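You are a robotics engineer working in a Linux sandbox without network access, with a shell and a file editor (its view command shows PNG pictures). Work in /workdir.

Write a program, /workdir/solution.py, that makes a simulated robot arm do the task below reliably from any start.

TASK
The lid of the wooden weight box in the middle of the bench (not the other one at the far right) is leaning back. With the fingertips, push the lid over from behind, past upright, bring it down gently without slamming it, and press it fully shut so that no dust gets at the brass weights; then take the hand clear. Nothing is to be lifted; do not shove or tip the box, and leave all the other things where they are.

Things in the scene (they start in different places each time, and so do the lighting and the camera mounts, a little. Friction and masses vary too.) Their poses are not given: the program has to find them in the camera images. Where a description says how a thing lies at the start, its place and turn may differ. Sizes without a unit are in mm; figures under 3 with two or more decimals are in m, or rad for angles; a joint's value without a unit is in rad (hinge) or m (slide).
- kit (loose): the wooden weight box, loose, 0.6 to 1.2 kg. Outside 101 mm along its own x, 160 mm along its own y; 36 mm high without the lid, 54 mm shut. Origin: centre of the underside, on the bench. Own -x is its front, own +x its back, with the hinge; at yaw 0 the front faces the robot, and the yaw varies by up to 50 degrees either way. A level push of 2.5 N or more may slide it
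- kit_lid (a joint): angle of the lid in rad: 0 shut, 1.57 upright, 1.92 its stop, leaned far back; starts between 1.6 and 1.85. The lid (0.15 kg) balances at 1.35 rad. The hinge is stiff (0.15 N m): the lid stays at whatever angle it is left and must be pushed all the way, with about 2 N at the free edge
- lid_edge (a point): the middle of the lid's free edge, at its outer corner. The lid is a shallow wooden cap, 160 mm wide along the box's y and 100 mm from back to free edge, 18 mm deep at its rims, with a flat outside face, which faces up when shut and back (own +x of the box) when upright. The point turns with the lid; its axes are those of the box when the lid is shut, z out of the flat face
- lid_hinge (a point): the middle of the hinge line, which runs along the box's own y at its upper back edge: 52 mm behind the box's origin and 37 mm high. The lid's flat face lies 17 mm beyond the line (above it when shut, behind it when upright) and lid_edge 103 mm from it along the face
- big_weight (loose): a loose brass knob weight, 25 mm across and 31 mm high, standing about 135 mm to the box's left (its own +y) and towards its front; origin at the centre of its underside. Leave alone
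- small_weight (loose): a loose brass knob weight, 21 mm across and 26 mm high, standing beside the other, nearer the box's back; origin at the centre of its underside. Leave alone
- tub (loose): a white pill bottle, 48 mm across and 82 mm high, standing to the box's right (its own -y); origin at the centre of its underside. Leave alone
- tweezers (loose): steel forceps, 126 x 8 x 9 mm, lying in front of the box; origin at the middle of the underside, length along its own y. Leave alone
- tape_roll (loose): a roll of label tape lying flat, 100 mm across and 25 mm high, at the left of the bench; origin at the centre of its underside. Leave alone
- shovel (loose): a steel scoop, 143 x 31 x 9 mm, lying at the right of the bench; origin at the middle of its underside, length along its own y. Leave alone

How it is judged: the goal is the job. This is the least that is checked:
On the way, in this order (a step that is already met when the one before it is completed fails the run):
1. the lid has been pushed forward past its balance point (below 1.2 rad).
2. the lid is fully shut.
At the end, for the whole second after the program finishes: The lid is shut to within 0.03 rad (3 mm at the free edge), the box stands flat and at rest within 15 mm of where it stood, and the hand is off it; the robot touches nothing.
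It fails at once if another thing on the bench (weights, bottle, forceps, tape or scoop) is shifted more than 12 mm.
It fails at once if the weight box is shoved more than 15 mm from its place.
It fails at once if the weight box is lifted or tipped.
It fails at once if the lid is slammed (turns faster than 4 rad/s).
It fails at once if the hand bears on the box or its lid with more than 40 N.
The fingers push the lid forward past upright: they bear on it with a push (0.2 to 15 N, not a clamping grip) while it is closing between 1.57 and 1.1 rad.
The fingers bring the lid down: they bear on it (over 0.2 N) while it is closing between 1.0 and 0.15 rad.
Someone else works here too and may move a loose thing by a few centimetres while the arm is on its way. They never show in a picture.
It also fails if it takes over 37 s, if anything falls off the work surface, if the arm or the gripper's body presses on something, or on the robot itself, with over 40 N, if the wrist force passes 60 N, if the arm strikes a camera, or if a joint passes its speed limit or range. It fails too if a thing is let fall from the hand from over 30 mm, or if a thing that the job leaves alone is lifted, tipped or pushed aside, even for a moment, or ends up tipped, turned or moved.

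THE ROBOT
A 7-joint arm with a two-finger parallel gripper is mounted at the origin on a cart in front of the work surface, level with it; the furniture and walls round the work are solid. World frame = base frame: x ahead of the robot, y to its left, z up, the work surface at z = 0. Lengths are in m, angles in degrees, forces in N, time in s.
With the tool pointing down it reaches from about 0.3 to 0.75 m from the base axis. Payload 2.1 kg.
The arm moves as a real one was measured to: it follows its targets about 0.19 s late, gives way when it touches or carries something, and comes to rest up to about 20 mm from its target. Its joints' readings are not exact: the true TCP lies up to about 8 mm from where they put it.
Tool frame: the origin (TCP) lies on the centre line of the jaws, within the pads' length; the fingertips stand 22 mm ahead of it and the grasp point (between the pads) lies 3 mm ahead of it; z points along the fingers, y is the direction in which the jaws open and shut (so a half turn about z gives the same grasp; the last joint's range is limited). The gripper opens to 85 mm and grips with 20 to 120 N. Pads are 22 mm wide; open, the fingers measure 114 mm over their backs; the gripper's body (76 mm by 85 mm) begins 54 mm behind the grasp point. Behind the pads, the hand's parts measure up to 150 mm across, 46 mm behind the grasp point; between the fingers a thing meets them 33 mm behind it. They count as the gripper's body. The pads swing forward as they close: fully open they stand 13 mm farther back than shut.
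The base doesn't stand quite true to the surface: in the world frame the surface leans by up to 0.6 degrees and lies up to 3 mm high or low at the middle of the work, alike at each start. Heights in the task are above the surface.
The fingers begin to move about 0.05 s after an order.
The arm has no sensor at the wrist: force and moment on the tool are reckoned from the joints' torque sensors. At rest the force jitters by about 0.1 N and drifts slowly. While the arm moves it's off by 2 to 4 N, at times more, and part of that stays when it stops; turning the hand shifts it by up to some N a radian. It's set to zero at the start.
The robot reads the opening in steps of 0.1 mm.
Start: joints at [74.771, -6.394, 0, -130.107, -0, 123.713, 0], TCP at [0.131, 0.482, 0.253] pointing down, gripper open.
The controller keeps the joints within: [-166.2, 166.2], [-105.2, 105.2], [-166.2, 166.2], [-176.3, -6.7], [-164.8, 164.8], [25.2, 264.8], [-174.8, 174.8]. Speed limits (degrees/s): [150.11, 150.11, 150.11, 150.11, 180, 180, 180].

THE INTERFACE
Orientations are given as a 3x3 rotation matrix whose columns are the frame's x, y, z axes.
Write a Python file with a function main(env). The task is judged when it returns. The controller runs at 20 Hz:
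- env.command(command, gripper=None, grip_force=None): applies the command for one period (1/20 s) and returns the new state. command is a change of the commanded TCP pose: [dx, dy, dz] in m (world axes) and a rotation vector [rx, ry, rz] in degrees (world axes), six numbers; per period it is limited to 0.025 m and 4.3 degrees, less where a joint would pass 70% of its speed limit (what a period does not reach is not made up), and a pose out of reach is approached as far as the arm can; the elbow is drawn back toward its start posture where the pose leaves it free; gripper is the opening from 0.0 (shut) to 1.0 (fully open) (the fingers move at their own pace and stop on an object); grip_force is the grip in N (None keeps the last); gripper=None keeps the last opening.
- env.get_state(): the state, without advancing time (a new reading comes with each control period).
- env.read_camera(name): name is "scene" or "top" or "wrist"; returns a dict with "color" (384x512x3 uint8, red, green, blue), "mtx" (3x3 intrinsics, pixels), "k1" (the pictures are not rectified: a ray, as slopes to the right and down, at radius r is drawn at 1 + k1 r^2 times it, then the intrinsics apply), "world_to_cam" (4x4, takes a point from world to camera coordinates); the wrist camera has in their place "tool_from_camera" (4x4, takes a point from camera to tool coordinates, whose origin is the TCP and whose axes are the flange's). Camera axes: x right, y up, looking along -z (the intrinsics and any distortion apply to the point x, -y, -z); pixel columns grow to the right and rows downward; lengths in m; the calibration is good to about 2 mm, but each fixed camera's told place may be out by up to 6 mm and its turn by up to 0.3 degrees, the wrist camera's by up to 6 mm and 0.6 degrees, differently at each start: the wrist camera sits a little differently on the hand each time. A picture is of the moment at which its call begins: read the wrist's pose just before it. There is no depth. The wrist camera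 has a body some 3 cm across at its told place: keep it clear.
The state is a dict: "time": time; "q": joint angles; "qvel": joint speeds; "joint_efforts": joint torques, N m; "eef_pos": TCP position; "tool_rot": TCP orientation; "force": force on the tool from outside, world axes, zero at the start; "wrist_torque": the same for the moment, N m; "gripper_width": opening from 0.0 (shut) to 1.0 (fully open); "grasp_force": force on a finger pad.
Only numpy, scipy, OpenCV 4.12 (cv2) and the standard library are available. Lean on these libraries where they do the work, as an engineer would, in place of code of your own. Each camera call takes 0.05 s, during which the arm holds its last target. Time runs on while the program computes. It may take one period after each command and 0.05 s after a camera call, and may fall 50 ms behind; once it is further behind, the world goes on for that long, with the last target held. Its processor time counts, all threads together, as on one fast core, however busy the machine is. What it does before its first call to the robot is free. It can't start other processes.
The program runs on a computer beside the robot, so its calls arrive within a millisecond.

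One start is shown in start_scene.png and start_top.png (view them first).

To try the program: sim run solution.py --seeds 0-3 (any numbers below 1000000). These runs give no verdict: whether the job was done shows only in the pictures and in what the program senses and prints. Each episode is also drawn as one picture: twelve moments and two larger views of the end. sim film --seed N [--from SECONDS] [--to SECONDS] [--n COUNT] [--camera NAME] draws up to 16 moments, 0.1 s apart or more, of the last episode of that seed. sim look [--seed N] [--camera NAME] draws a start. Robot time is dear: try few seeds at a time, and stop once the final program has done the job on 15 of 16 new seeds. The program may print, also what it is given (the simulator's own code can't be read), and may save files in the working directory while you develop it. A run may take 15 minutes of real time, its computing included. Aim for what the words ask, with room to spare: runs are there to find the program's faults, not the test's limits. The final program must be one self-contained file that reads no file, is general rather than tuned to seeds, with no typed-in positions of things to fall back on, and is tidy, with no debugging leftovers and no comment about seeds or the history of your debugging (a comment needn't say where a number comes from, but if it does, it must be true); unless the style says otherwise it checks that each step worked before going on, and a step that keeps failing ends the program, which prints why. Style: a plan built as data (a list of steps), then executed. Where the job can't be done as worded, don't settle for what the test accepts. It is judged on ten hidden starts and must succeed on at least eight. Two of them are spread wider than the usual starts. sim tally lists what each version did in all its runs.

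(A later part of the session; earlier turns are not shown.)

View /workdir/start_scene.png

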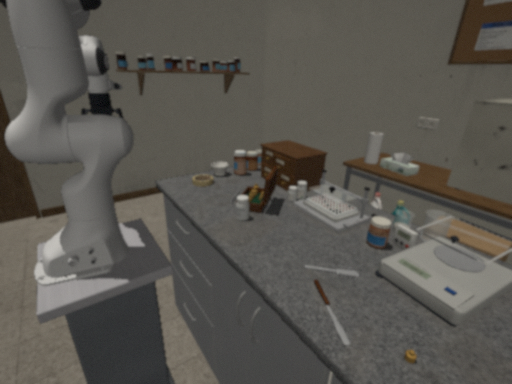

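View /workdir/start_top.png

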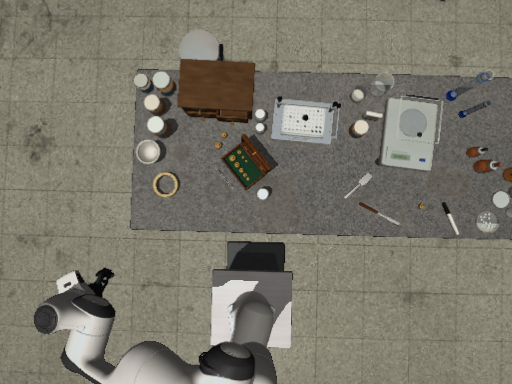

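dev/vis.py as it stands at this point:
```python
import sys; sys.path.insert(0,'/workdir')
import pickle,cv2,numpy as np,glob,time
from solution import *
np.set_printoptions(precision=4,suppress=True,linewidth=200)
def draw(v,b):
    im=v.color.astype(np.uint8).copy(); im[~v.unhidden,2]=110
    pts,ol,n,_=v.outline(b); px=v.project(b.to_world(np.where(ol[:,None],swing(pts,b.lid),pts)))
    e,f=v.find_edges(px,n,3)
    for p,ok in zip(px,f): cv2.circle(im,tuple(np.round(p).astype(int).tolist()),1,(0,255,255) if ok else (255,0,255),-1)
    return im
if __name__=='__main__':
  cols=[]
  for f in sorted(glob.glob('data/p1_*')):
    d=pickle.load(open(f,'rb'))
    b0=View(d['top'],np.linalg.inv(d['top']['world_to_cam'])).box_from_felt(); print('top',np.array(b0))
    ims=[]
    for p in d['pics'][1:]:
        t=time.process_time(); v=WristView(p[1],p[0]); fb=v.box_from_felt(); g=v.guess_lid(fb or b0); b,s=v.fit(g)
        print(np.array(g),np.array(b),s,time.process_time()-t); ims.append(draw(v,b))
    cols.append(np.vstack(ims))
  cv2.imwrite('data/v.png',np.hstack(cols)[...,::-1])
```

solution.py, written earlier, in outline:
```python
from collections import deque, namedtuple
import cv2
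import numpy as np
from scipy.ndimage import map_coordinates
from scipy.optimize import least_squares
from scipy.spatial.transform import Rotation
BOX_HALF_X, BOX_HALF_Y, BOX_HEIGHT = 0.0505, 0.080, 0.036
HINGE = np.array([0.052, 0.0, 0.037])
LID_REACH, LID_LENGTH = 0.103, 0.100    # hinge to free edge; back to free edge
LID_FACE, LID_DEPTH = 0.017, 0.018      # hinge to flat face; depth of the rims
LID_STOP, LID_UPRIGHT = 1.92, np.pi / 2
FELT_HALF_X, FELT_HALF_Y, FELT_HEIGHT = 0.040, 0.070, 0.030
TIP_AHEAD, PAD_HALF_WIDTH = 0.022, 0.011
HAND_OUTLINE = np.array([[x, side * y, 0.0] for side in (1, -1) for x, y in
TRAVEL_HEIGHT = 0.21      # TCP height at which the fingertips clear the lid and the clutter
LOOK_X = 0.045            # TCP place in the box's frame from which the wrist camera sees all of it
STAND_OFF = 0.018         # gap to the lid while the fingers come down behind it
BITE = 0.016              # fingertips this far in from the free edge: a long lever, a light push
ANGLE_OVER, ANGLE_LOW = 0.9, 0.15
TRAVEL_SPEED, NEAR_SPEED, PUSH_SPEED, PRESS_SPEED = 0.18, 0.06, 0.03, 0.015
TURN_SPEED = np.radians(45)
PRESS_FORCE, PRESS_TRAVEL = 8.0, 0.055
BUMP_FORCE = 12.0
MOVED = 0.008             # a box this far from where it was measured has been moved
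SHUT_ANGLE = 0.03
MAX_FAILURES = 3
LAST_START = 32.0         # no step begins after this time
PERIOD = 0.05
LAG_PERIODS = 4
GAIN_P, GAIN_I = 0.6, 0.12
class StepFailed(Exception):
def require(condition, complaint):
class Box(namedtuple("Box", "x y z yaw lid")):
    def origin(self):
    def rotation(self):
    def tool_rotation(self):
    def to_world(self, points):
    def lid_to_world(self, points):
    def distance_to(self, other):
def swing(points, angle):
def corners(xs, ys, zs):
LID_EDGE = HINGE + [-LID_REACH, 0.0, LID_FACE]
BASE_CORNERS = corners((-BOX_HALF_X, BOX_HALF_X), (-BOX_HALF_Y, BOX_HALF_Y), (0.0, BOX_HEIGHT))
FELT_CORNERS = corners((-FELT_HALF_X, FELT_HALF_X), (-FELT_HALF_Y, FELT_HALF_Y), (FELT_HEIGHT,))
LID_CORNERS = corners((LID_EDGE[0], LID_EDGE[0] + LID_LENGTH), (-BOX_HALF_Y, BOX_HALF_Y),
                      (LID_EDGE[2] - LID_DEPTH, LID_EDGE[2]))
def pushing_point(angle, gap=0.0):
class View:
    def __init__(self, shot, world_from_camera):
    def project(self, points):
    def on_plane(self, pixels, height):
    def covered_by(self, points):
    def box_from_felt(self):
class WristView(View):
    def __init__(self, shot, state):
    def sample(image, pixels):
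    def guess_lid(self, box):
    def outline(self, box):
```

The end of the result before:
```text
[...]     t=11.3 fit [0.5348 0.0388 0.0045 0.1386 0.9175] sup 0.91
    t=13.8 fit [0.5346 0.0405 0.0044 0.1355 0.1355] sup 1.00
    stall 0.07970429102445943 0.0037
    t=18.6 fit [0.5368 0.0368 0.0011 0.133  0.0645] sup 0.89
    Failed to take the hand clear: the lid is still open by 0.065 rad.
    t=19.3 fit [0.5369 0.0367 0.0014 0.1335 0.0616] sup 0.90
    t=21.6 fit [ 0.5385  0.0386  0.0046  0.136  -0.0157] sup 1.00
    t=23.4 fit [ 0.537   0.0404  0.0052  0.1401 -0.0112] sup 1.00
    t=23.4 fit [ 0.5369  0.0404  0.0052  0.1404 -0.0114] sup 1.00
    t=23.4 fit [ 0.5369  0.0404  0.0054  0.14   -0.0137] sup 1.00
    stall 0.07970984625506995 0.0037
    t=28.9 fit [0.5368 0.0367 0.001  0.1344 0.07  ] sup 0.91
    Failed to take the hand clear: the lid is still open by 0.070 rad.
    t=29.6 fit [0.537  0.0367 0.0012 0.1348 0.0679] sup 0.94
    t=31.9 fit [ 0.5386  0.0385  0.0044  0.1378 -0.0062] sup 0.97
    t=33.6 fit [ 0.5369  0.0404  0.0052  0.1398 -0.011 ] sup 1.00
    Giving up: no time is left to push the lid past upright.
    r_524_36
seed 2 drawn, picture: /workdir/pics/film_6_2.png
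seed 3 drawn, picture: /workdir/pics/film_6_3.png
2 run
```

```bash
cd /workdir; sim film --seed 2 --from 8.4 --to 11.6 --n 16 --camera wrist; cat > dev/tk.py <<'E'
import sys; sys.path.insert(0,'/workdir')
import pickle
from solution import *
np.set_printoptions(precision=1,suppress=True,linewidth=200)
L=pickle.load(open(f'data/{sys.argv[1]}.pkl','rb')); b=Box(*L['fits'][0][2]); Ri=b.rotation.inv()
T=L['ticks']
for i in range(4,len(T),int(sys.argv[4])):
    p,s,y=T[i]
    if float(sys.argv[2])<s['time']<float(sys.argv[3]):
        print('%.2f'%s['time'],'pos',Ri.apply(s['eef_pos']-b.origin)*1000,'err',Ri.apply(s['eef_pos']-T[i-3][0])*1000,'F',Ri.apply(np.mean([t[1]['force'] for t in T[i-2:i+1]],0)),y)
E
python3 dev/tk.py r_549_42 4 12 2; echo; python3 dev/tk.py r_524_36 8 17 3
```

```text
picture: /workdir/pics/part_0_2.png
4.10 pos [ 33.8   1.7 208.7] err [ 1.3 -1.  -0.3] F [ 1.  -1.8  0.1] False
4.20 pos [ 33.8   2.3 208.5] err [ 1.1 -0.2 -0.4] F [-0.2 -2.   0.9] False
4.30 pos [ 33.4   3.4 208.3] err [ 0.7  1.  -0.6] F [-0.6 -1.3  1.1] False
4.40 pos [ 33.1   4.4 208. ] err [ 0.4  1.9 -0.9] F [ 1.3 -0.4  0.8] False
4.55 pos [ 33.    4.7 207.7] err [ 0.4  2.3 -1.3] F [0.7 0.5 1.5] False
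4.65 pos [ 33.3   4.6 207.6] err [ 0.3  2.1 -1.2] F [ 0.1 -0.2  1.7] False
4.75 pos [ 34.3   4.1 208.1] err [-1.1  1.7 -0.1] F [ 0.2 -0.9  0.6] False
4.85 pos [ 37.1   3.4 208.6] err [-3.   1.2  1.7] F [-0.4 -1.  -0.2] False
4.95 pos [ 42.3   2.8 208.4] err [-4.3  0.9  3.2] F [-0.9 -1.9 -0.1] False
5.05 pos [ 50.4   2.4 206.6] err [-4.3  0.7  3.5] F [-1.7 -1.6 -0.7] False
5.15 pos [ 60.6   2.  203.1] err [-3.1  0.6  2.4] F [-1.2 -2.5 -0.1] False
5.25 pos [ 72.    1.6 198.6] err [-1.   0.5  0.4] F [-1.2 -2.1 -0.3] False
5.35 pos [ 83.2   1.1 194.1] err [ 1.3  0.3 -1.7] F [-2.  -1.8 -0. ] False
5.45 pos [ 92.5   0.2 190.7] err [ 2.5 -0.3 -3. ] F [-1.5 -1.8  0.1] False
5.55 pos [ 99.6  -0.5 188.9] err [ 3.  -0.8 -3. ] F [-0.8 -2.1 -0.6] False
5.65 pos [105.   -0.6 188.7] err [ 3.7 -0.7 -2. ] F [-0.3 -1.9 -0.1] False
5.75 pos [108.2  -0.1 189.1] err [ 4.5 -0.1 -1. ] F [-0.5 -2.   0.4] False
5.85 pos [109.    0.7 189.3] err [ 5.   0.7 -0.7] F [-1.1 -2.3  0.6] False
5.95 pos [108.4   1.6 189. ] err [ 4.4  1.6 -1. ] F [-1.7 -1.5  0.5] False
6.05 pos [107.8   2.3 188.7] err [ 3.8  2.3 -1.3] F [-1.5 -1.2 -0. ] False
6.15 pos [107.5   2.7 188.4] err [ 3.5  2.7 -1.6] F [-1.2 -0.8 -0.3] False
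6.25 pos [107.4   2.7 188.2] err [ 3.5  2.7 -1.8] F [-0.1 -1.  -0.1] False
6.35 pos [107.4   2.5 188. ] err [ 3.5  2.5 -2. ] F [ 1.1 -2.  -0.5] False
6.45 pos [107.4   2.3 187.9] err [ 3.5  2.3 -2.1] F [ 0.5 -2.3 -0.5] False
6.55 pos [107.4   2.  187.7] err [ 3.5  2.  -2.3] F [-1.  -2.9 -0.7] False
6.65 pos [107.4   2.  187.6] err [ 3.4  2.  -2.4] F [-1.4 -2.6 -0.4] False
6.75 pos [107.3   2.1 187.4] err [ 3.3  2.1 -2.6] F [-0.9 -1.9 -0.7] False
6.85 pos [107.3   1.9 187.6] err [ 3.3  1.9 -2.4] F [-0.  -1.6 -0.8] False
6.95 pos [107.3   1.6 188.2] err [ 3.3  1.6 -1.8] F [-0.7 -1.2 -0.4] False
7.10 pos [107.3   1.3 189.6] err [ 3.3  1.3 -0.4] F [-1.2 -2.1  0.1] False
7.20 pos [107.3   1.2 190.2] err [3.3 1.2 0.2] F [-2.  -2.1  0.3] False
7.30 pos [106.8   1.1 189.6] err [2.8 1.1 1.5] F [-2.5 -2.1  0.8] False
7.40 pos [104.4   0.2 186.7] err [0.4 0.2 4.1] F [-1.5 -0.8  0.4] False
7.50 pos [100.6  -1.4 181.5] err [-3.3 -1.4  7.1] F [-1.4 -1.2 -0.3] False
7.60 pos [ 98.8  -2.4 174. ] err [-5.1 -2.4  8.9] F [-1.6 -2.4  0.5] False
7.70 pos [ 99.2  -2.5 163.7] err [-4.8 -2.5  7.6] F [-0.4 -2.  -0.5] False
7.80 pos [100.1  -2.1 152.2] err [-3.9 -2.1  3.1] F [-0.4 -1.7 -0.9] False
7.90 pos [100.8  -1.7 142.8] err [-3.2 -1.7 -2.5] F [-1.4 -2.  -1.3] False
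8.00 pos [100.9  -1.4 138.4] err [-3.  -1.4 -6.4] F [-0.6 -2.8 -0.7] False
8.10 pos [101.5  -1.1 138.8] err [-2.4 -1.1 -6. ] F [-0.2 -1.5  0.4] False
8.20 pos [102.7  -0.8 140.3] err [-1.3 -0.8 -4.5] F [-1.  -1.9  0. ] False
8.30 pos [103.6  -0.5 142. ] err [-0.3 -0.5 -2.8] F [-1.5 -1.2 -0.8] False
8.40 pos [104.   -0.3 143.1] err [ 0.  -0.3 -1.7] F [-1.  -1.4 -0.6] False
8.55 pos [104.   -0.1 143.4] err [ 0.  -0.1 -1.5] F [ 0.3 -1.8 -0.6] False
8.65 pos [103.9   0.  143.3] err [ 0.   0.  -1.5] F [ 0.5 -2.3 -0.9] False
8.75 pos [103.8   0.1 143.3] err [ 0.5  0.1 -1.5] F [ 0.5 -2.5 -0.9] False
8.85 pos [103.8   0.4 143.4] err [ 1.5  0.4 -1.5] F [ 0.9 -2.6 -0.8] False
8.95 pos [103.6   0.9 143.7] err [ 3.   0.9 -1.1] F [ 0.9 -1.7 -1. ] False
9.05 pos [103.3   1.7 144.4] err [ 4.8  1.7 -0.4] F [ 0.1 -1.6 -0.9] False
9.15 pos [101.4   2.  144.8] err [ 5.4  2.  -0. ] F [-0.3 -1.9 -0.2] False
9.25 pos [ 97.3   1.6 144.7] err [ 4.4  1.6 -0.1] F [-0.2 -2.3 -1.3] False
9.35 pos [ 92.7   1.  144.6] err [ 3.2  1.  -0.2] F [-0.5 -1.4 -0.1] False
9.45 pos [ 88.3   0.6 144.8] err [ 2.5  0.6 -0.1] F [-0.7 -2.2  0.5] False
9.55 pos [ 83.8   0.3 145.3] err [ 2.   0.3 -0.4] F [-0.9 -2.8  0.4] False
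9.65 pos [ 79.3   0.2 146.2] err [ 1.8  0.2 -0.3] F [-0.6 -1.6  0.3] False
9.75 pos [ 75.2   0.2 147.1] err [2.2 0.2 0.1] F [-0.1 -1.5  0.1] False
9.85 pos [ 71.9  -0.1 147.5] err [ 3.5 -0.1  0.1] F [ 0.3 -1.8 -1.3] False
9.95 pos [ 67.8  -0.4 147.8] err [ 4.2 -0.4  0.2] F [ 1.4 -1.9 -2.2] False
10.05 pos [ 62.5  -0.5 147.8] err [ 3.7 -0.5  0.2] F [ 1.1 -1.4 -0.7] False
10.15 pos [ 56.8  -0.5 147.7] err [ 2.6 -0.5  0.5] F [ 1.4 -2.2 -1.3] False
10.25 pos [ 51.3  -0.3 147.6] err [ 1.7 -0.3  1. ] F [ 0.7 -2.6 -1. ] False
10.35 pos [ 46.6  -0.4 147.6] err [ 1.4 -0.4  1.8] F [ 1.1 -2.  -0.5] False
10.45 pos [ 42.7  -0.5 147.5] err [ 1.6 -0.5  2.6] F [ 1.1 -1.7  0.6] False
10.55 pos [ 39.3  -0.5 147.5] err [ 2.  -0.5  3.7] F [ 1.4 -2.3  1.3] False
10.65 pos [ 35.8  -0.5 147. ] err [ 2.  -0.5  4.3] F [ 2.2 -1.9  2.4] False
10.75 pos [ 32.2  -0.4 145.4] err [ 1.4 -0.4  3.8] F [ 2.8 -1.3  2.4] False
10.85 pos [ 28.8  -0.3 143.2] err [ 0.6 -0.3  2.6] F [ 2.1 -2.9  2.5] False
10.95 pos [ 26.1  -0.2 141.1] err [ 0.  -0.2  1.5] F [ 2.6 -2.6  1.8] False
11.05 pos [ 24.3  -0.2 139.7] err [-0.1 -0.2  0.9] F [ 2.6 -2.2  1.9] False
11.15 pos [ 23.   -0.2 139.2] err [-0.2 -0.2  1. ] F [ 1.9 -1.   2.7] False
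11.25 pos [ 22.1  -0.2 139.2] err [-0.3 -0.2  1.4] F [ 1.1 -1.1  3.1] False
11.35 pos [ 21.6  -0.2 139.2] err [-0.7 -0.2  1.5] F [ 1.3 -1.6  3.9] False
11.45 pos [ 21.4  -0.2 139.2] err [-0.9 -0.2  1.4] F [ 1.2 -2.3  3.8] False
11.60 pos [ 21.3  -0.2 139.1] err [-0.9 -0.2  1.3] F [ 1.1 -2.6  3.4] False
11.70 pos [ 21.4  -0.1 139.3] err [-0.9 -0.1  0.2] F [ 1.3 -2.8  2. ] False
11.80 pos [ 21.5   0.2 141. ] err [-0.7  0.2 -9.1] F [ 1.1 -2.3  0.4] False
11.90 pos [ 20.2   0.4 149. ] err [ -2.    0.4 -19.3] F [ 0.3 -1.5 -1.2] False

8.15 pos [103.7  -0.3 143.3] err [ 0.5 -0.3 -1.7] F [-0.4 -2.2 -2.5] False
8.35 pos [103.9  -0.2 144. ] err [ 0.7 -0.2 -1. ] F [-0.4 -2.9 -3.2] False
8.50 pos [103.9   0.1 143.9] err [ 0.8  0.1 -1.1] F [-0.7 -2.9 -3.3] False
8.65 pos [103.8   0.  143.9] err [ 1.7  0.  -1.1] F [-0.5 -2.1 -3.8] False
8.80 pos [103.8  -0.4 143.9] err [ 3.9 -0.4 -1.1] F [-0.8 -1.  -3. ] False
8.95 pos [102.5  -0.7 144.1] err [ 5.9 -0.7 -0.9] F [ 0.1 -0.8 -2.8] False
9.10 pos [ 96.6  -0.5 144.2] err [ 4.3 -0.5 -0.8] F [ 0.1 -1.9 -2.6] False
9.25 pos [ 88.8  -0.2 145. ] err [ 1.7 -0.2 -0. ] F [-1.1 -2.3 -1.8] False
9.40 pos [ 82.4  -0.1 146.3] err [ 1.2 -0.1  0.5] F [-0.4 -1.5 -2.6] False
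9.55 pos [ 77.8  -0.  147.2] err [ 3.  -0.   0.3] F [ 1.6 -2.  -1.8] False
9.70 pos [ 72.3   0.1 148. ] err [4.4 0.1 0.5] F [ 1.9 -1.9 -1.8] False
9.85 pos [ 64.2   0.2 148.7] err [3.4 0.2 1.1] F [ 1.9 -1.9 -2.1] False
10.00 pos [ 55.6   0.4 148.6] err [1.8 0.4 1.5] F [ 2.6 -1.5 -0.9] False
10.15 pos [ 47.8   0.5 147.8] err [0.7 0.5 1.6] F [ 1.9 -1.8 -1.3] False
10.30 pos [ 40.8   0.7 146.5] err [-0.1  0.7  1.7] F [ 0.8 -2.1 -1.4] False
10.45 pos [ 34.8   0.8 145. ] err [-0.6  0.8  1.7] F [ 0.4 -0.7 -0.8] False
10.60 pos [ 29.6   0.9 143.2] err [-1.1  0.9  1.7] F [ 1.  -0.7 -0.1] False
10.75 pos [ 25.4   1.  141.5] err [-1.7  1.   1.5] F [ 1.2 -1.6 -0.9] False
10.90 pos [ 22.3   0.9 140. ] err [-2.1  0.9  1.2] F [ 0.3 -0.5  1.3] False
11.05 pos [ 20.7   0.5 138.5] err [-2.1  0.5  0.5] F [ 0.2 -0.9 -0. ] False
11.20 pos [ 20.1   0.2 137.7] err [-2.1  0.2  0. ] F [ 0.9 -1.4 -0.2] False
11.40 pos [ 20.1   0.2 137.7] err [-2.1  0.2  0. ] F [ 0.4 -1.3 -0.6] False
11.55 pos [ 20.2   0.1 137.7] err [-2.   0.1  0.1] F [ 0.2 -1.1 -1.2] False
11.70 pos [ 20.2   0.1 137.6] err [-0.9  0.1  0.5] F [-0.1 -1.  -1. ] False
11.85 pos [ 19.7  -0.2 136.7] err [ 1.  -0.2  0.9] F [ 0.2 -1.3 -0.5] False
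12.00 pos [ 16.8  -0.5 134.2] err [ 1.6 -0.5  0.5] F [ 1.  -0.7 -0.2] False
12.15 pos [ 11.8  -0.4 130.9] err [ 0.9 -0.4  0.2] F [ 0.1 -1.3  0.2] False
12.30 pos [  6.5  -0.3 127.1] err [ 0.4 -0.3  0.1] F [ 0.1 -1.4 -0.1] False
12.45 pos [  1.1  -0.2 122.5] err [-0.  -0.2  0.1] F [-0.3 -1.2  0.5] False
12.60 pos [ -4.2  -0.1 117.2] err [-0.5 -0.1 -0.1] F [-0.2 -0.6 -0.1] False
12.75 pos [ -9.1   0.  111.5] err [-0.9  0.  -0.3] F [-0.8 -1.7 -0.4] False
12.90 pos [-12.8   0.1 106.6] err [-0.8  0.1  0.3] F [ 0.2 -0.6 -1.1] False
13.05 pos [-16.   -0.  102.6] err [-0.9 -0.   1.6] F [ 0.9 -1.1 -2.1] False
13.20 pos [-19.4  -0.4  99. ] err [-2.  -0.4  2.7] F [ 1.3 -1.5 -1.5] False
13.35 pos [-21.9  -0.6  95.9] err [-2.9 -0.6  3.3] F [ 0.4 -1.4 -2.4] False
13.50 pos [-23.2  -0.5  92.3] err [-3.2 -0.5  2.2] F [ 0.  -1.7 -0.7] False
13.65 pos [-24.2  -0.5  89.1] err [-3.7 -0.5  0.3] F [ 0.4 -1.5 -1.4] False
13.80 pos [-24.5  -0.5  88. ] err [-4.  -0.5 -0.8] F [-1.8 -2.   0.1] False
14.00 pos [-23.3  -0.   88.2] err [-2.8 -0.  -0.6] F [-0.8 -1.1 -1.5] True
14.15 pos [-23.2   0.2  87.6] err [-2.7  0.2  0.3] F [-1.  -0.5 -1.2] True
14.30 pos [-23.5   0.2  86.5] err [-3.   0.2  1.4] F [-0.9 -0.8 -0.8] True
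14.45 pos [-23.7   0.1  84.5] err [-3.3  0.1  1.7] F [-1.2 -2.2 -1.1] True
14.60 pos [-23.5   0.   82. ] err [-3.   0.   1.5] F [-2.9 -0.7 -0.9] True
14.75 pos [-23.4  -0.   79.4] err [-2.9 -0.   1.1] F [-3.1 -0.8 -1.1] True
14.90 pos [-23.5  -0.   77. ] err [-3.  -0.   0.9] F [-2.4 -2.2 -0.1] True
15.05 pos [-23.4  -0.1  76.9] err [-2.9 -0.1  3.1] F [-5.1 -1.5  3.4] True
15.20 pos [-23.4  -0.1  76.9] err [-2.9 -0.1  5.3] F [-5.2 -2.2  3.7] True
15.35 pos [-23.4  -0.1  76.8] err [-2.9 -0.1  7.5] F [-5.7 -2.1  5.3] True
15.50 pos [-23.4  -0.1  76.8] err [-2.9 -0.1  9.7] F [-6.4 -2.3  6.8] True
15.65 pos [-23.4  -0.1  76.8] err [-2.9 -0.1 12. ] F [-7.1 -2.2  8.4] True
15.80 pos [-22.4  -0.1  76.8] err [-1.9 -0.1 14.2] F [-5.5 -2.4  9.4] True
15.95 pos [-20.6  -0.1  77.1] err [-0.1 -0.1  6.4] F [-3.6 -2.7  3.2] True
16.10 pos [-15.3   0.1  80. ] err [ 5.2  0.1 -5. ] F [-0.4 -2.2 -2.4] False
16.25 pos [-11.3  -0.   82.9] err [ 9.2 -0.  -6.7] F [-0.7 -1.6 -1.2] False
16.40 pos [-12.8  -0.2  89.4] err [  7.7  -0.2 -11.9] F [-0.6 -2.3 -2.4] False
16.55 pos [-14.    0.1 110.5] err [  6.4   0.1 -13.7] F [-1.  -1.5 -3.3] False
16.70 pos [-13.6   0.7 146.2] err [ 6.9  0.7 -6.6] F [-0.1 -2.8 -3.5] False
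16.85 pos [-15.6   1.2 183.1] err [4.9 1.2 2.8] F [-1.1 -2.5 -3. ] False
```

View /workdir/pics/part_0_2.png

```bash
cd /workdir; cat > dev/sh.py <<'E'
import sys; sys.path.insert(0,'/workdir'); sys.path.insert(0,'/workdir/dev')
from vis import *
L=pickle.load(open(f'data/{sys.argv[1]}.pkl','rb')); ims=[]
for k in map(int,sys.argv[2:]):
    i,st,b,s=L['fits'][k]; v=WristView(L['pics'][i][1],L['pics'][i][0]); ims.append(cv2.resize(draw(v,Box(*b)),None,fx=1.5,fy=1.5))
while len(ims)%2: ims.append(ims[0]*0)
cv2.imwrite('data/v.png',np.vstack([np.hstack(ims[i:i+2]) for i in range(0,len(ims),2)])[...,::-1])
E
python3 dev/sh.py r_549_42 2 3 7 8 9 11
```

View /workdir/data/v.png

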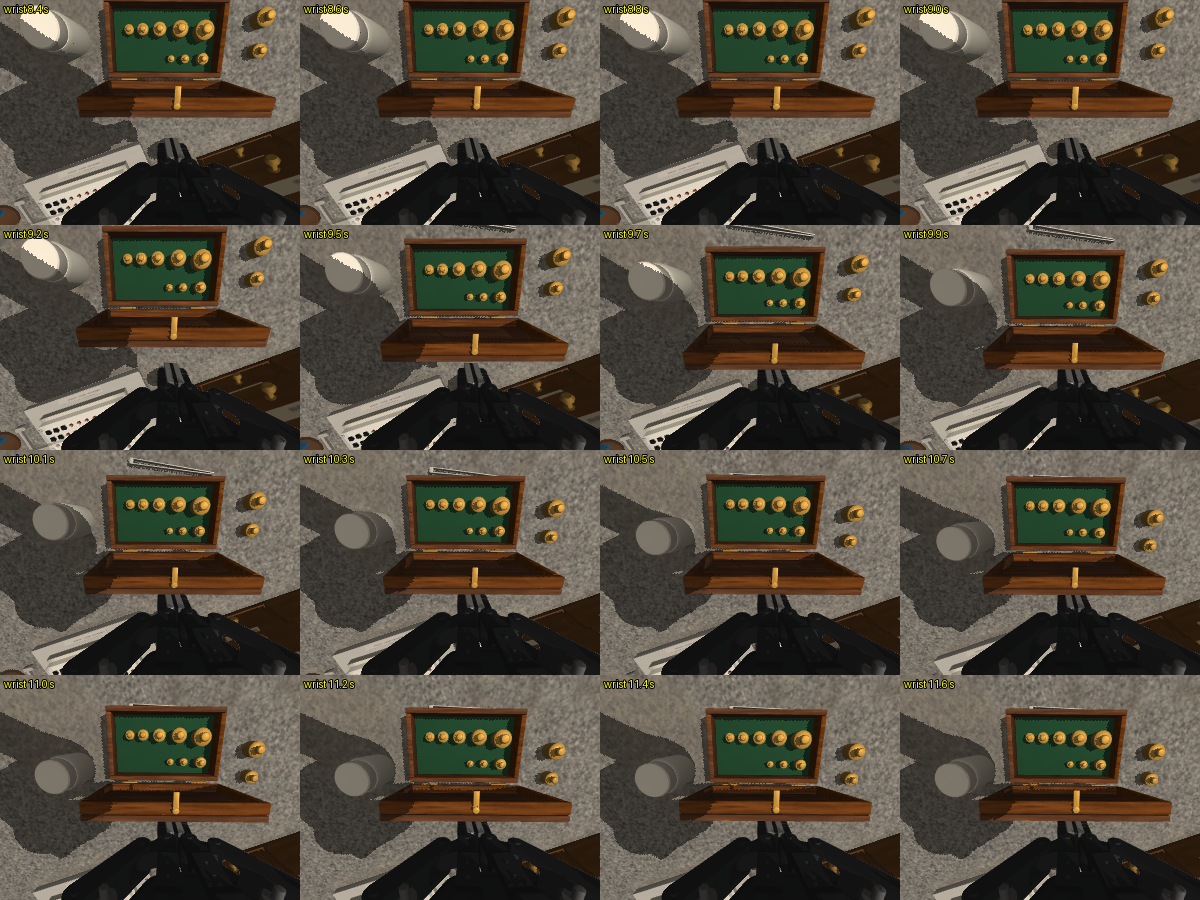

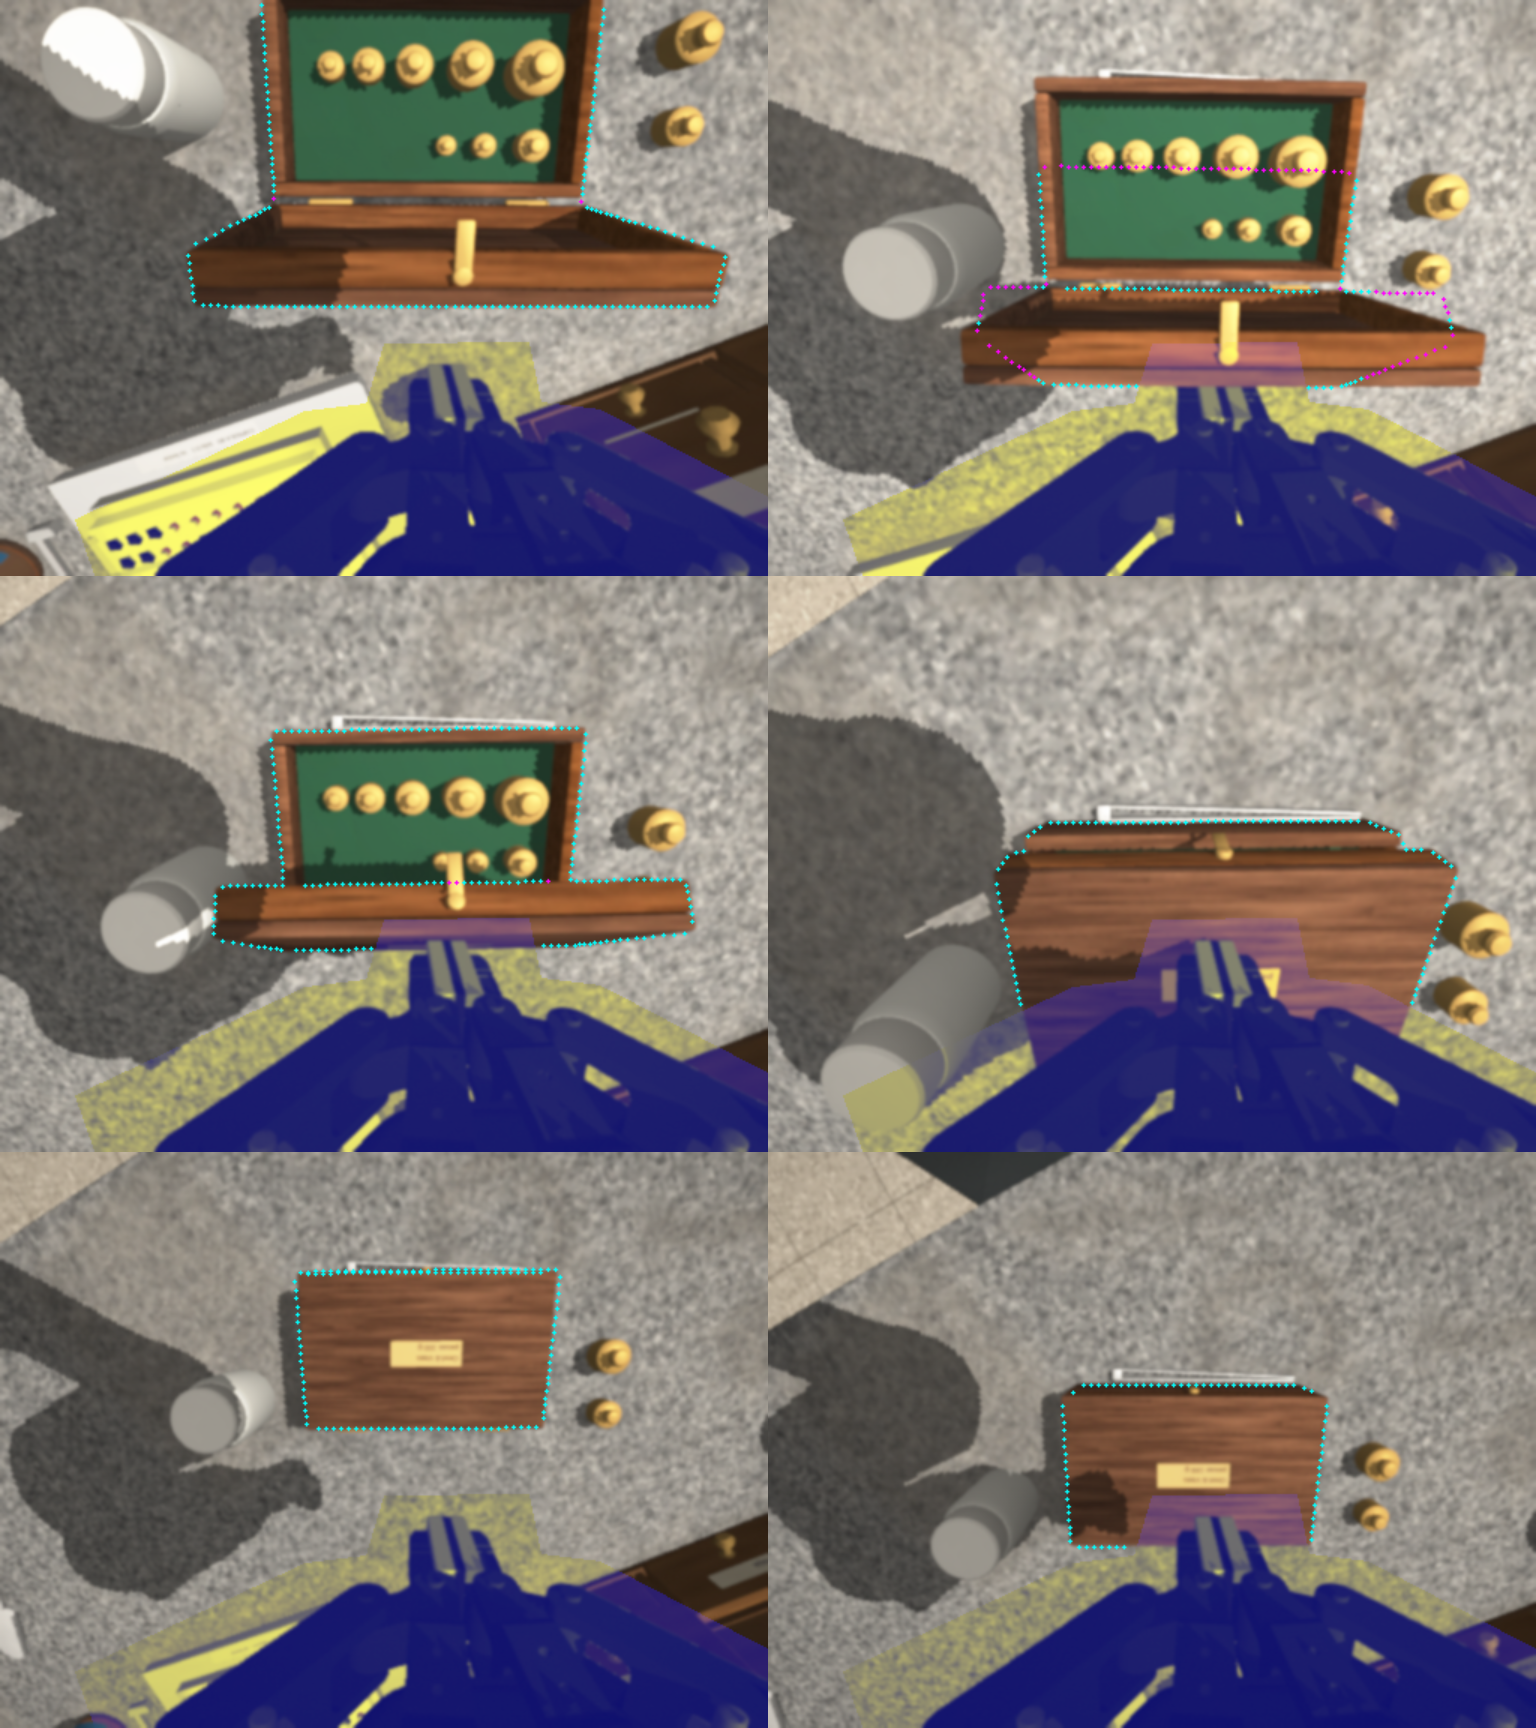

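```bash
cd /workdir; cat > dev/exp_tail.py <<'E'

import pickle as _pk
def pp(angle,bite,gap=0.0):
    slope=min(angle,LID_UPRIGHT-TILT)
    inward=np.array([np.cos(slope),0,-np.sin(slope)]); outward=np.array([np.sin(slope),0,np.cos(slope)])
    return swing(LID_EDGE,angle)+bite*inward+gap*outward+Rotation.from_rotvec([0,-TILT,0]).apply([PAD_HALF_WIDTH,0,TIP_AHEAD])
def main(env):
    j=Job(env); j.find_box(); j.go_above_box(); j.check_in_view(); b=j.box; a=j.arm
    R=b.rotation*Rotation.from_rotvec([0,-TILT,0])*Rotation.from_rotvec([np.pi,0,0])
    p=pp(b.lid,bite(b.lid),0.015)
    a.follow([b.to_world([p[0],0,0.19])],0.06,R); a.settle()
    a.follow([b.to_world(p)],0.035); a.settle()
    L=dict(box=tuple(b),ticks=[],pics=[]); _t=Arm.tick
    def tick(self,p,r,y=False):
        _t(self,p,r,y); L['ticks'].append((p,self.state))
        if len(L['ticks'])%8==0: L['pics'].append((self.state,env.read_camera('wrist'),len(L['ticks'])))
    Arm.tick=tick
    a.follow(b.to_world([pp(t,bite(t)) for t in np.linspace(b.lid,1.0,30)]),SPEED)
    _pk.dump(L,open('/workdir/data/%s.pkl'%NAME,'wb'))
E
(cat solution.py; echo "TILT=0;SPEED=0.008;NAME='eA';bite=lambda t:0.016"; cat dev/exp_tail.py) > dev/eA.py
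(cat solution.py; echo "TILT=np.radians(25);SPEED=0.015;NAME='eB';bite=lambda t:0.016"; cat dev/exp_tail.py) > dev/eB.py
sim run dev/eA.py --seeds 2; sim run dev/eB.py --seeds 2
cat > dev/ea.py <<'E'
import sys; sys.path.insert(0,'/workdir'); sys.path.insert(0,'/workdir/dev')
from vis import *
np.set_printoptions(precision=1,suppress=True,linewidth=200)
L=pickle.load(open(f'data/{sys.argv[1]}.pkl','rb')); b0=b=Box(*L['box']); Ri=b.rotation.inv(); ims=[]
for s,c,k in L['pics']:
    v=WristView(c,s); b,sup=v.fit(b)
    F=np.mean([t[1]['force'] for t in L['ticks'][k-8:k]],0)
    print('%.1f'%s['time'],'lid %.3f sup %.2f'%(b.lid,sup),'box',Ri.apply(b.origin-b0.origin)*1000,'tcp',Ri.apply(s['eef_pos']-b0.origin)*1000,'err',Ri.apply(s['eef_pos']-L['ticks'][k-4][0])*1000,'F',Ri.apply(F))
    ims.append(draw(v,b))
ims=[ims[int(i)] for i in np.linspace(0,len(ims)-1,6)]
cv2.imwrite('data/v.png',np.vstack([np.hstack(ims[:3]),np.hstack(ims[3:])])[...,::-1])
E
python3 dev/ea.py eA; echo; python3 dev/ea.py eB
```

View /workdir/data/v.png

```text
seed 2: ran (19.75 s)
  peaks (forces smoothed over 0.04 s; joint_speed as a share of its limit): {'wrist_N': 3.51, 'joint_speed': 0.14}
seed 2 drawn, picture: /workdir/pics/film_7_2.png
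1 run
seed 2: ran (14.15 s)
  peaks (forces smoothed over 0.04 s; joint_speed as a share of its limit): {'wrist_N': 3.76, 'joint_speed': 0.29}
seed 2 drawn, picture: /workdir/pics/film_8_2.png
1 run
8.8 lid 1.591 sup 0.92 box [ 1.4 -0.8  0.1] tcp [100.2  -0.2 143.8] err [-0.7 -0.2 -1. ] F [-0.  -2.3 -0.7]
9.2 lid 1.590 sup 0.91 box [ 1.4 -0.7  0.2] tcp [100.3   0.  143.8] err [ 0.2  0.  -1.1] F [ 0.5 -2.3 -0.9]
9.7 lid 1.591 sup 0.91 box [ 1.3 -0.7  0.2] tcp [100.1   0.5 143.7] err [ 1.6  0.5 -1.1] F [-0.4 -3.  -0.1]
10.2 lid 1.589 sup 0.92 box [ 1.5 -0.7  0.3] tcp [ 99.5   1.2 143.6] err [ 3.   1.2 -1.2] F [-0.8 -2.9 -0.9]
10.6 lid 1.594 sup 0.92 box [ 1.3 -0.7  0.1] tcp [ 95.    0.5 144.6] err [ 1.3  0.5 -0.2] F [-0.6 -2.6 -0.9]
11.1 lid 1.611 sup 0.94 box [-0.2 -0.6  0.3] tcp [ 91.2   0.2 144.5] err [ 0.9  0.2 -0.4] F [ 0.5 -2.3 -0.6]
11.5 lid 1.616 sup 0.93 box [-0.6 -0.5  0.3] tcp [ 87.1   0.2 144.8] err [ 0.5  0.2 -0. ] F [-0.8 -2.2  0.4]
11.9 lid 1.617 sup 0.93 box [-0.6 -0.4  0.3] tcp [ 82.9   0.1 145.5] err [ 0.5  0.1 -0.1] F [ 0.2 -1.7  0.1]
12.4 lid 1.619 sup 0.93 box [-0.7 -0.3  0.3] tcp [ 78.3  -0.1 146.3] err [ 0.4 -0.1 -0.1] F [ 0.1 -1.5 -0.7]
12.8 lid 1.611 sup 0.94 box [-0.8 -0.3  0.4] tcp [ 75.8  -0.  146.7] err [ 2.7 -0.  -0.4] F [ 0.8 -2.6 -1. ]
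13.3 lid 1.574 sup 0.94 box [-3.7 -0.4  0.5] tcp [ 69.4  -0.4 147.3] err [ 1.2 -0.4 -0.2] F [ 1.  -1.9 -1. ]
13.8 lid 1.574 sup 0.89 box [-9.2 -0.3  0.4] tcp [ 63.9  -0.4 147.3] err [ 0.8 -0.4 -0.4] F [ 0.9 -1.8 -1.5]
14.2 lid 1.575 sup 0.94 box [-14.4  -0.3   0.4] tcp [ 58.7  -0.4 147.2] err [ 0.5 -0.4 -0.3] F [ 1.5 -1.4 -2. ]
14.7 lid 1.575 sup 0.87 box [-19.3  -0.2   0.3] tcp [ 53.9  -0.4 147.2] err [ 0.6 -0.4  0.1] F [ 1.  -1.1 -1.2]
15.1 lid 1.575 sup 0.92 box [-23.6  -0.2   0.3] tcp [ 49.6  -0.4 147.1] err [ 0.8 -0.4  0.6] F [ 0.3 -1.3 -1.6]
15.6 lid 1.575 sup 0.93 box [-27.5  -0.1   0.3] tcp [ 45.6  -0.3 147.1] err [ 1.1 -0.3  1.4] F [ 1.1 -1.1  0.5]
16.0 lid 1.572 sup 0.94 box [-30.6  -0.    0.2] tcp [ 42.2  -0.2 147. ] err [ 1.4 -0.2  2.2] F [ 0.4 -1.4  1.4]
16.4 lid 1.532 sup 0.94 box [-30.9   0.1   0.2] tcp [ 38.4   0.  145.7] err [0.8 0.  1.8] F [ 2.2 -1.4  2.1]
16.9 lid 1.494 sup 0.93 box [-30.9   0.2   0.4] tcp [ 35.4   0.1 144. ] err [0.5 0.1 1. ] F [ 1.6 -2.2  2. ]
17.4 lid 1.461 sup 0.86 box [-31.    0.2   0.5] tcp [ 32.8   0.1 142.9] err [-0.   0.1  0.5] F [ 1.3 -2.1  1.3]
17.8 lid 1.442 sup 0.87 box [-31.    0.2   0.5] tcp [ 31.3   0.1 142. ] err [0.  0.1 0.2] F [ 1.8 -1.6  0.9]
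18.2 lid 1.432 sup 0.74 box [-31.    0.3   0.5] tcp [ 30.5   0.1 142. ] err [-0.   0.1  0.5] F [ 1.6 -1.6  2.6]

7.4 lid 1.607 sup 0.73 box [-1.8  2.2  4.2] tcp [ 96.3   0.4 152.5] err [ 0.7  0.4 -2.6] F [-2.2 -2.   0.4]
7.8 lid 1.609 sup 0.73 box [-1.9  2.2  4.2] tcp [ 96.1   0.8 152.3] err [ 2.8  0.8 -1.7] F [-2.4 -1.7 -0.6]
8.3 lid 1.609 sup 0.69 box [-2.   2.3  4.2] tcp [ 92.7   0.9 151.4] err [ 3.6  0.9 -0.6] F [-1.2 -1.7 -0.1]
8.8 lid 1.609 sup 0.83 box [-1.9  2.4  4.2] tcp [ 85.2  -0.  149.5] err [ 2.  -0.   0.3] F [-0.1 -2.3 -0.8]
9.2 lid 1.611 sup 0.72 box [-2.   2.6  4.3] tcp [ 77.5  -0.3 149.9] err [ 2.1 -0.3 -0.3] F [-0.5 -1.6 -0.5]
9.7 lid 1.594 sup 0.69 box [-2.1  2.8  4.1] tcp [ 70.   -0.5 151.8] err [ 3.5 -0.5  0.6] F [-0.1 -2.3  0.1]
10.1 lid 1.494 sup 0.82 box [-2.1  3.   4. ] tcp [ 59.6  -0.4 153.1] err [ 2.4 -0.4  1.7] F [ 0.9 -1.9 -0.5]
10.6 lid 1.401 sup 0.79 box [-2.   3.2  4. ] tcp [ 49.7  -0.3 153.4] err [ 1.9 -0.3  2.6] F [ 0.8 -2.4  1. ]
11.0 lid 1.303 sup 0.62 box [-1.8  3.4  3.9] tcp [ 40.   -0.1 151.8] err [ 0.8 -0.1  2.3] F [ 1.6 -2.5  2.7]
11.4 lid 1.226 sup 0.69 box [-3.6  3.6  3.7] tcp [ 31.5   0.3 147.2] err [-0.2  0.3 -0.5] F [-0.1 -2.   2.6]
11.9 lid 1.160 sup 0.85 box [-3.6  3.7  3.7] tcp [ 25.3   0.4 145.8] err [-0.6  0.4 -0.3] F [ 0.8 -1.9  1.8]
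12.3 lid 1.119 sup 0.80 box [-3.7  3.7  3.8] tcp [ 21.6   0.5 144.9] err [-0.3  0.5  0.1] F [ 1.3 -1.9  1.2]
12.8 lid 1.092 sup 0.81 box [-3.7  3.8  3.8] tcp [ 19.4   0.5 144.2] err [-0.7  0.5  0.2] F [ 0.5 -3.2  1.6]
```

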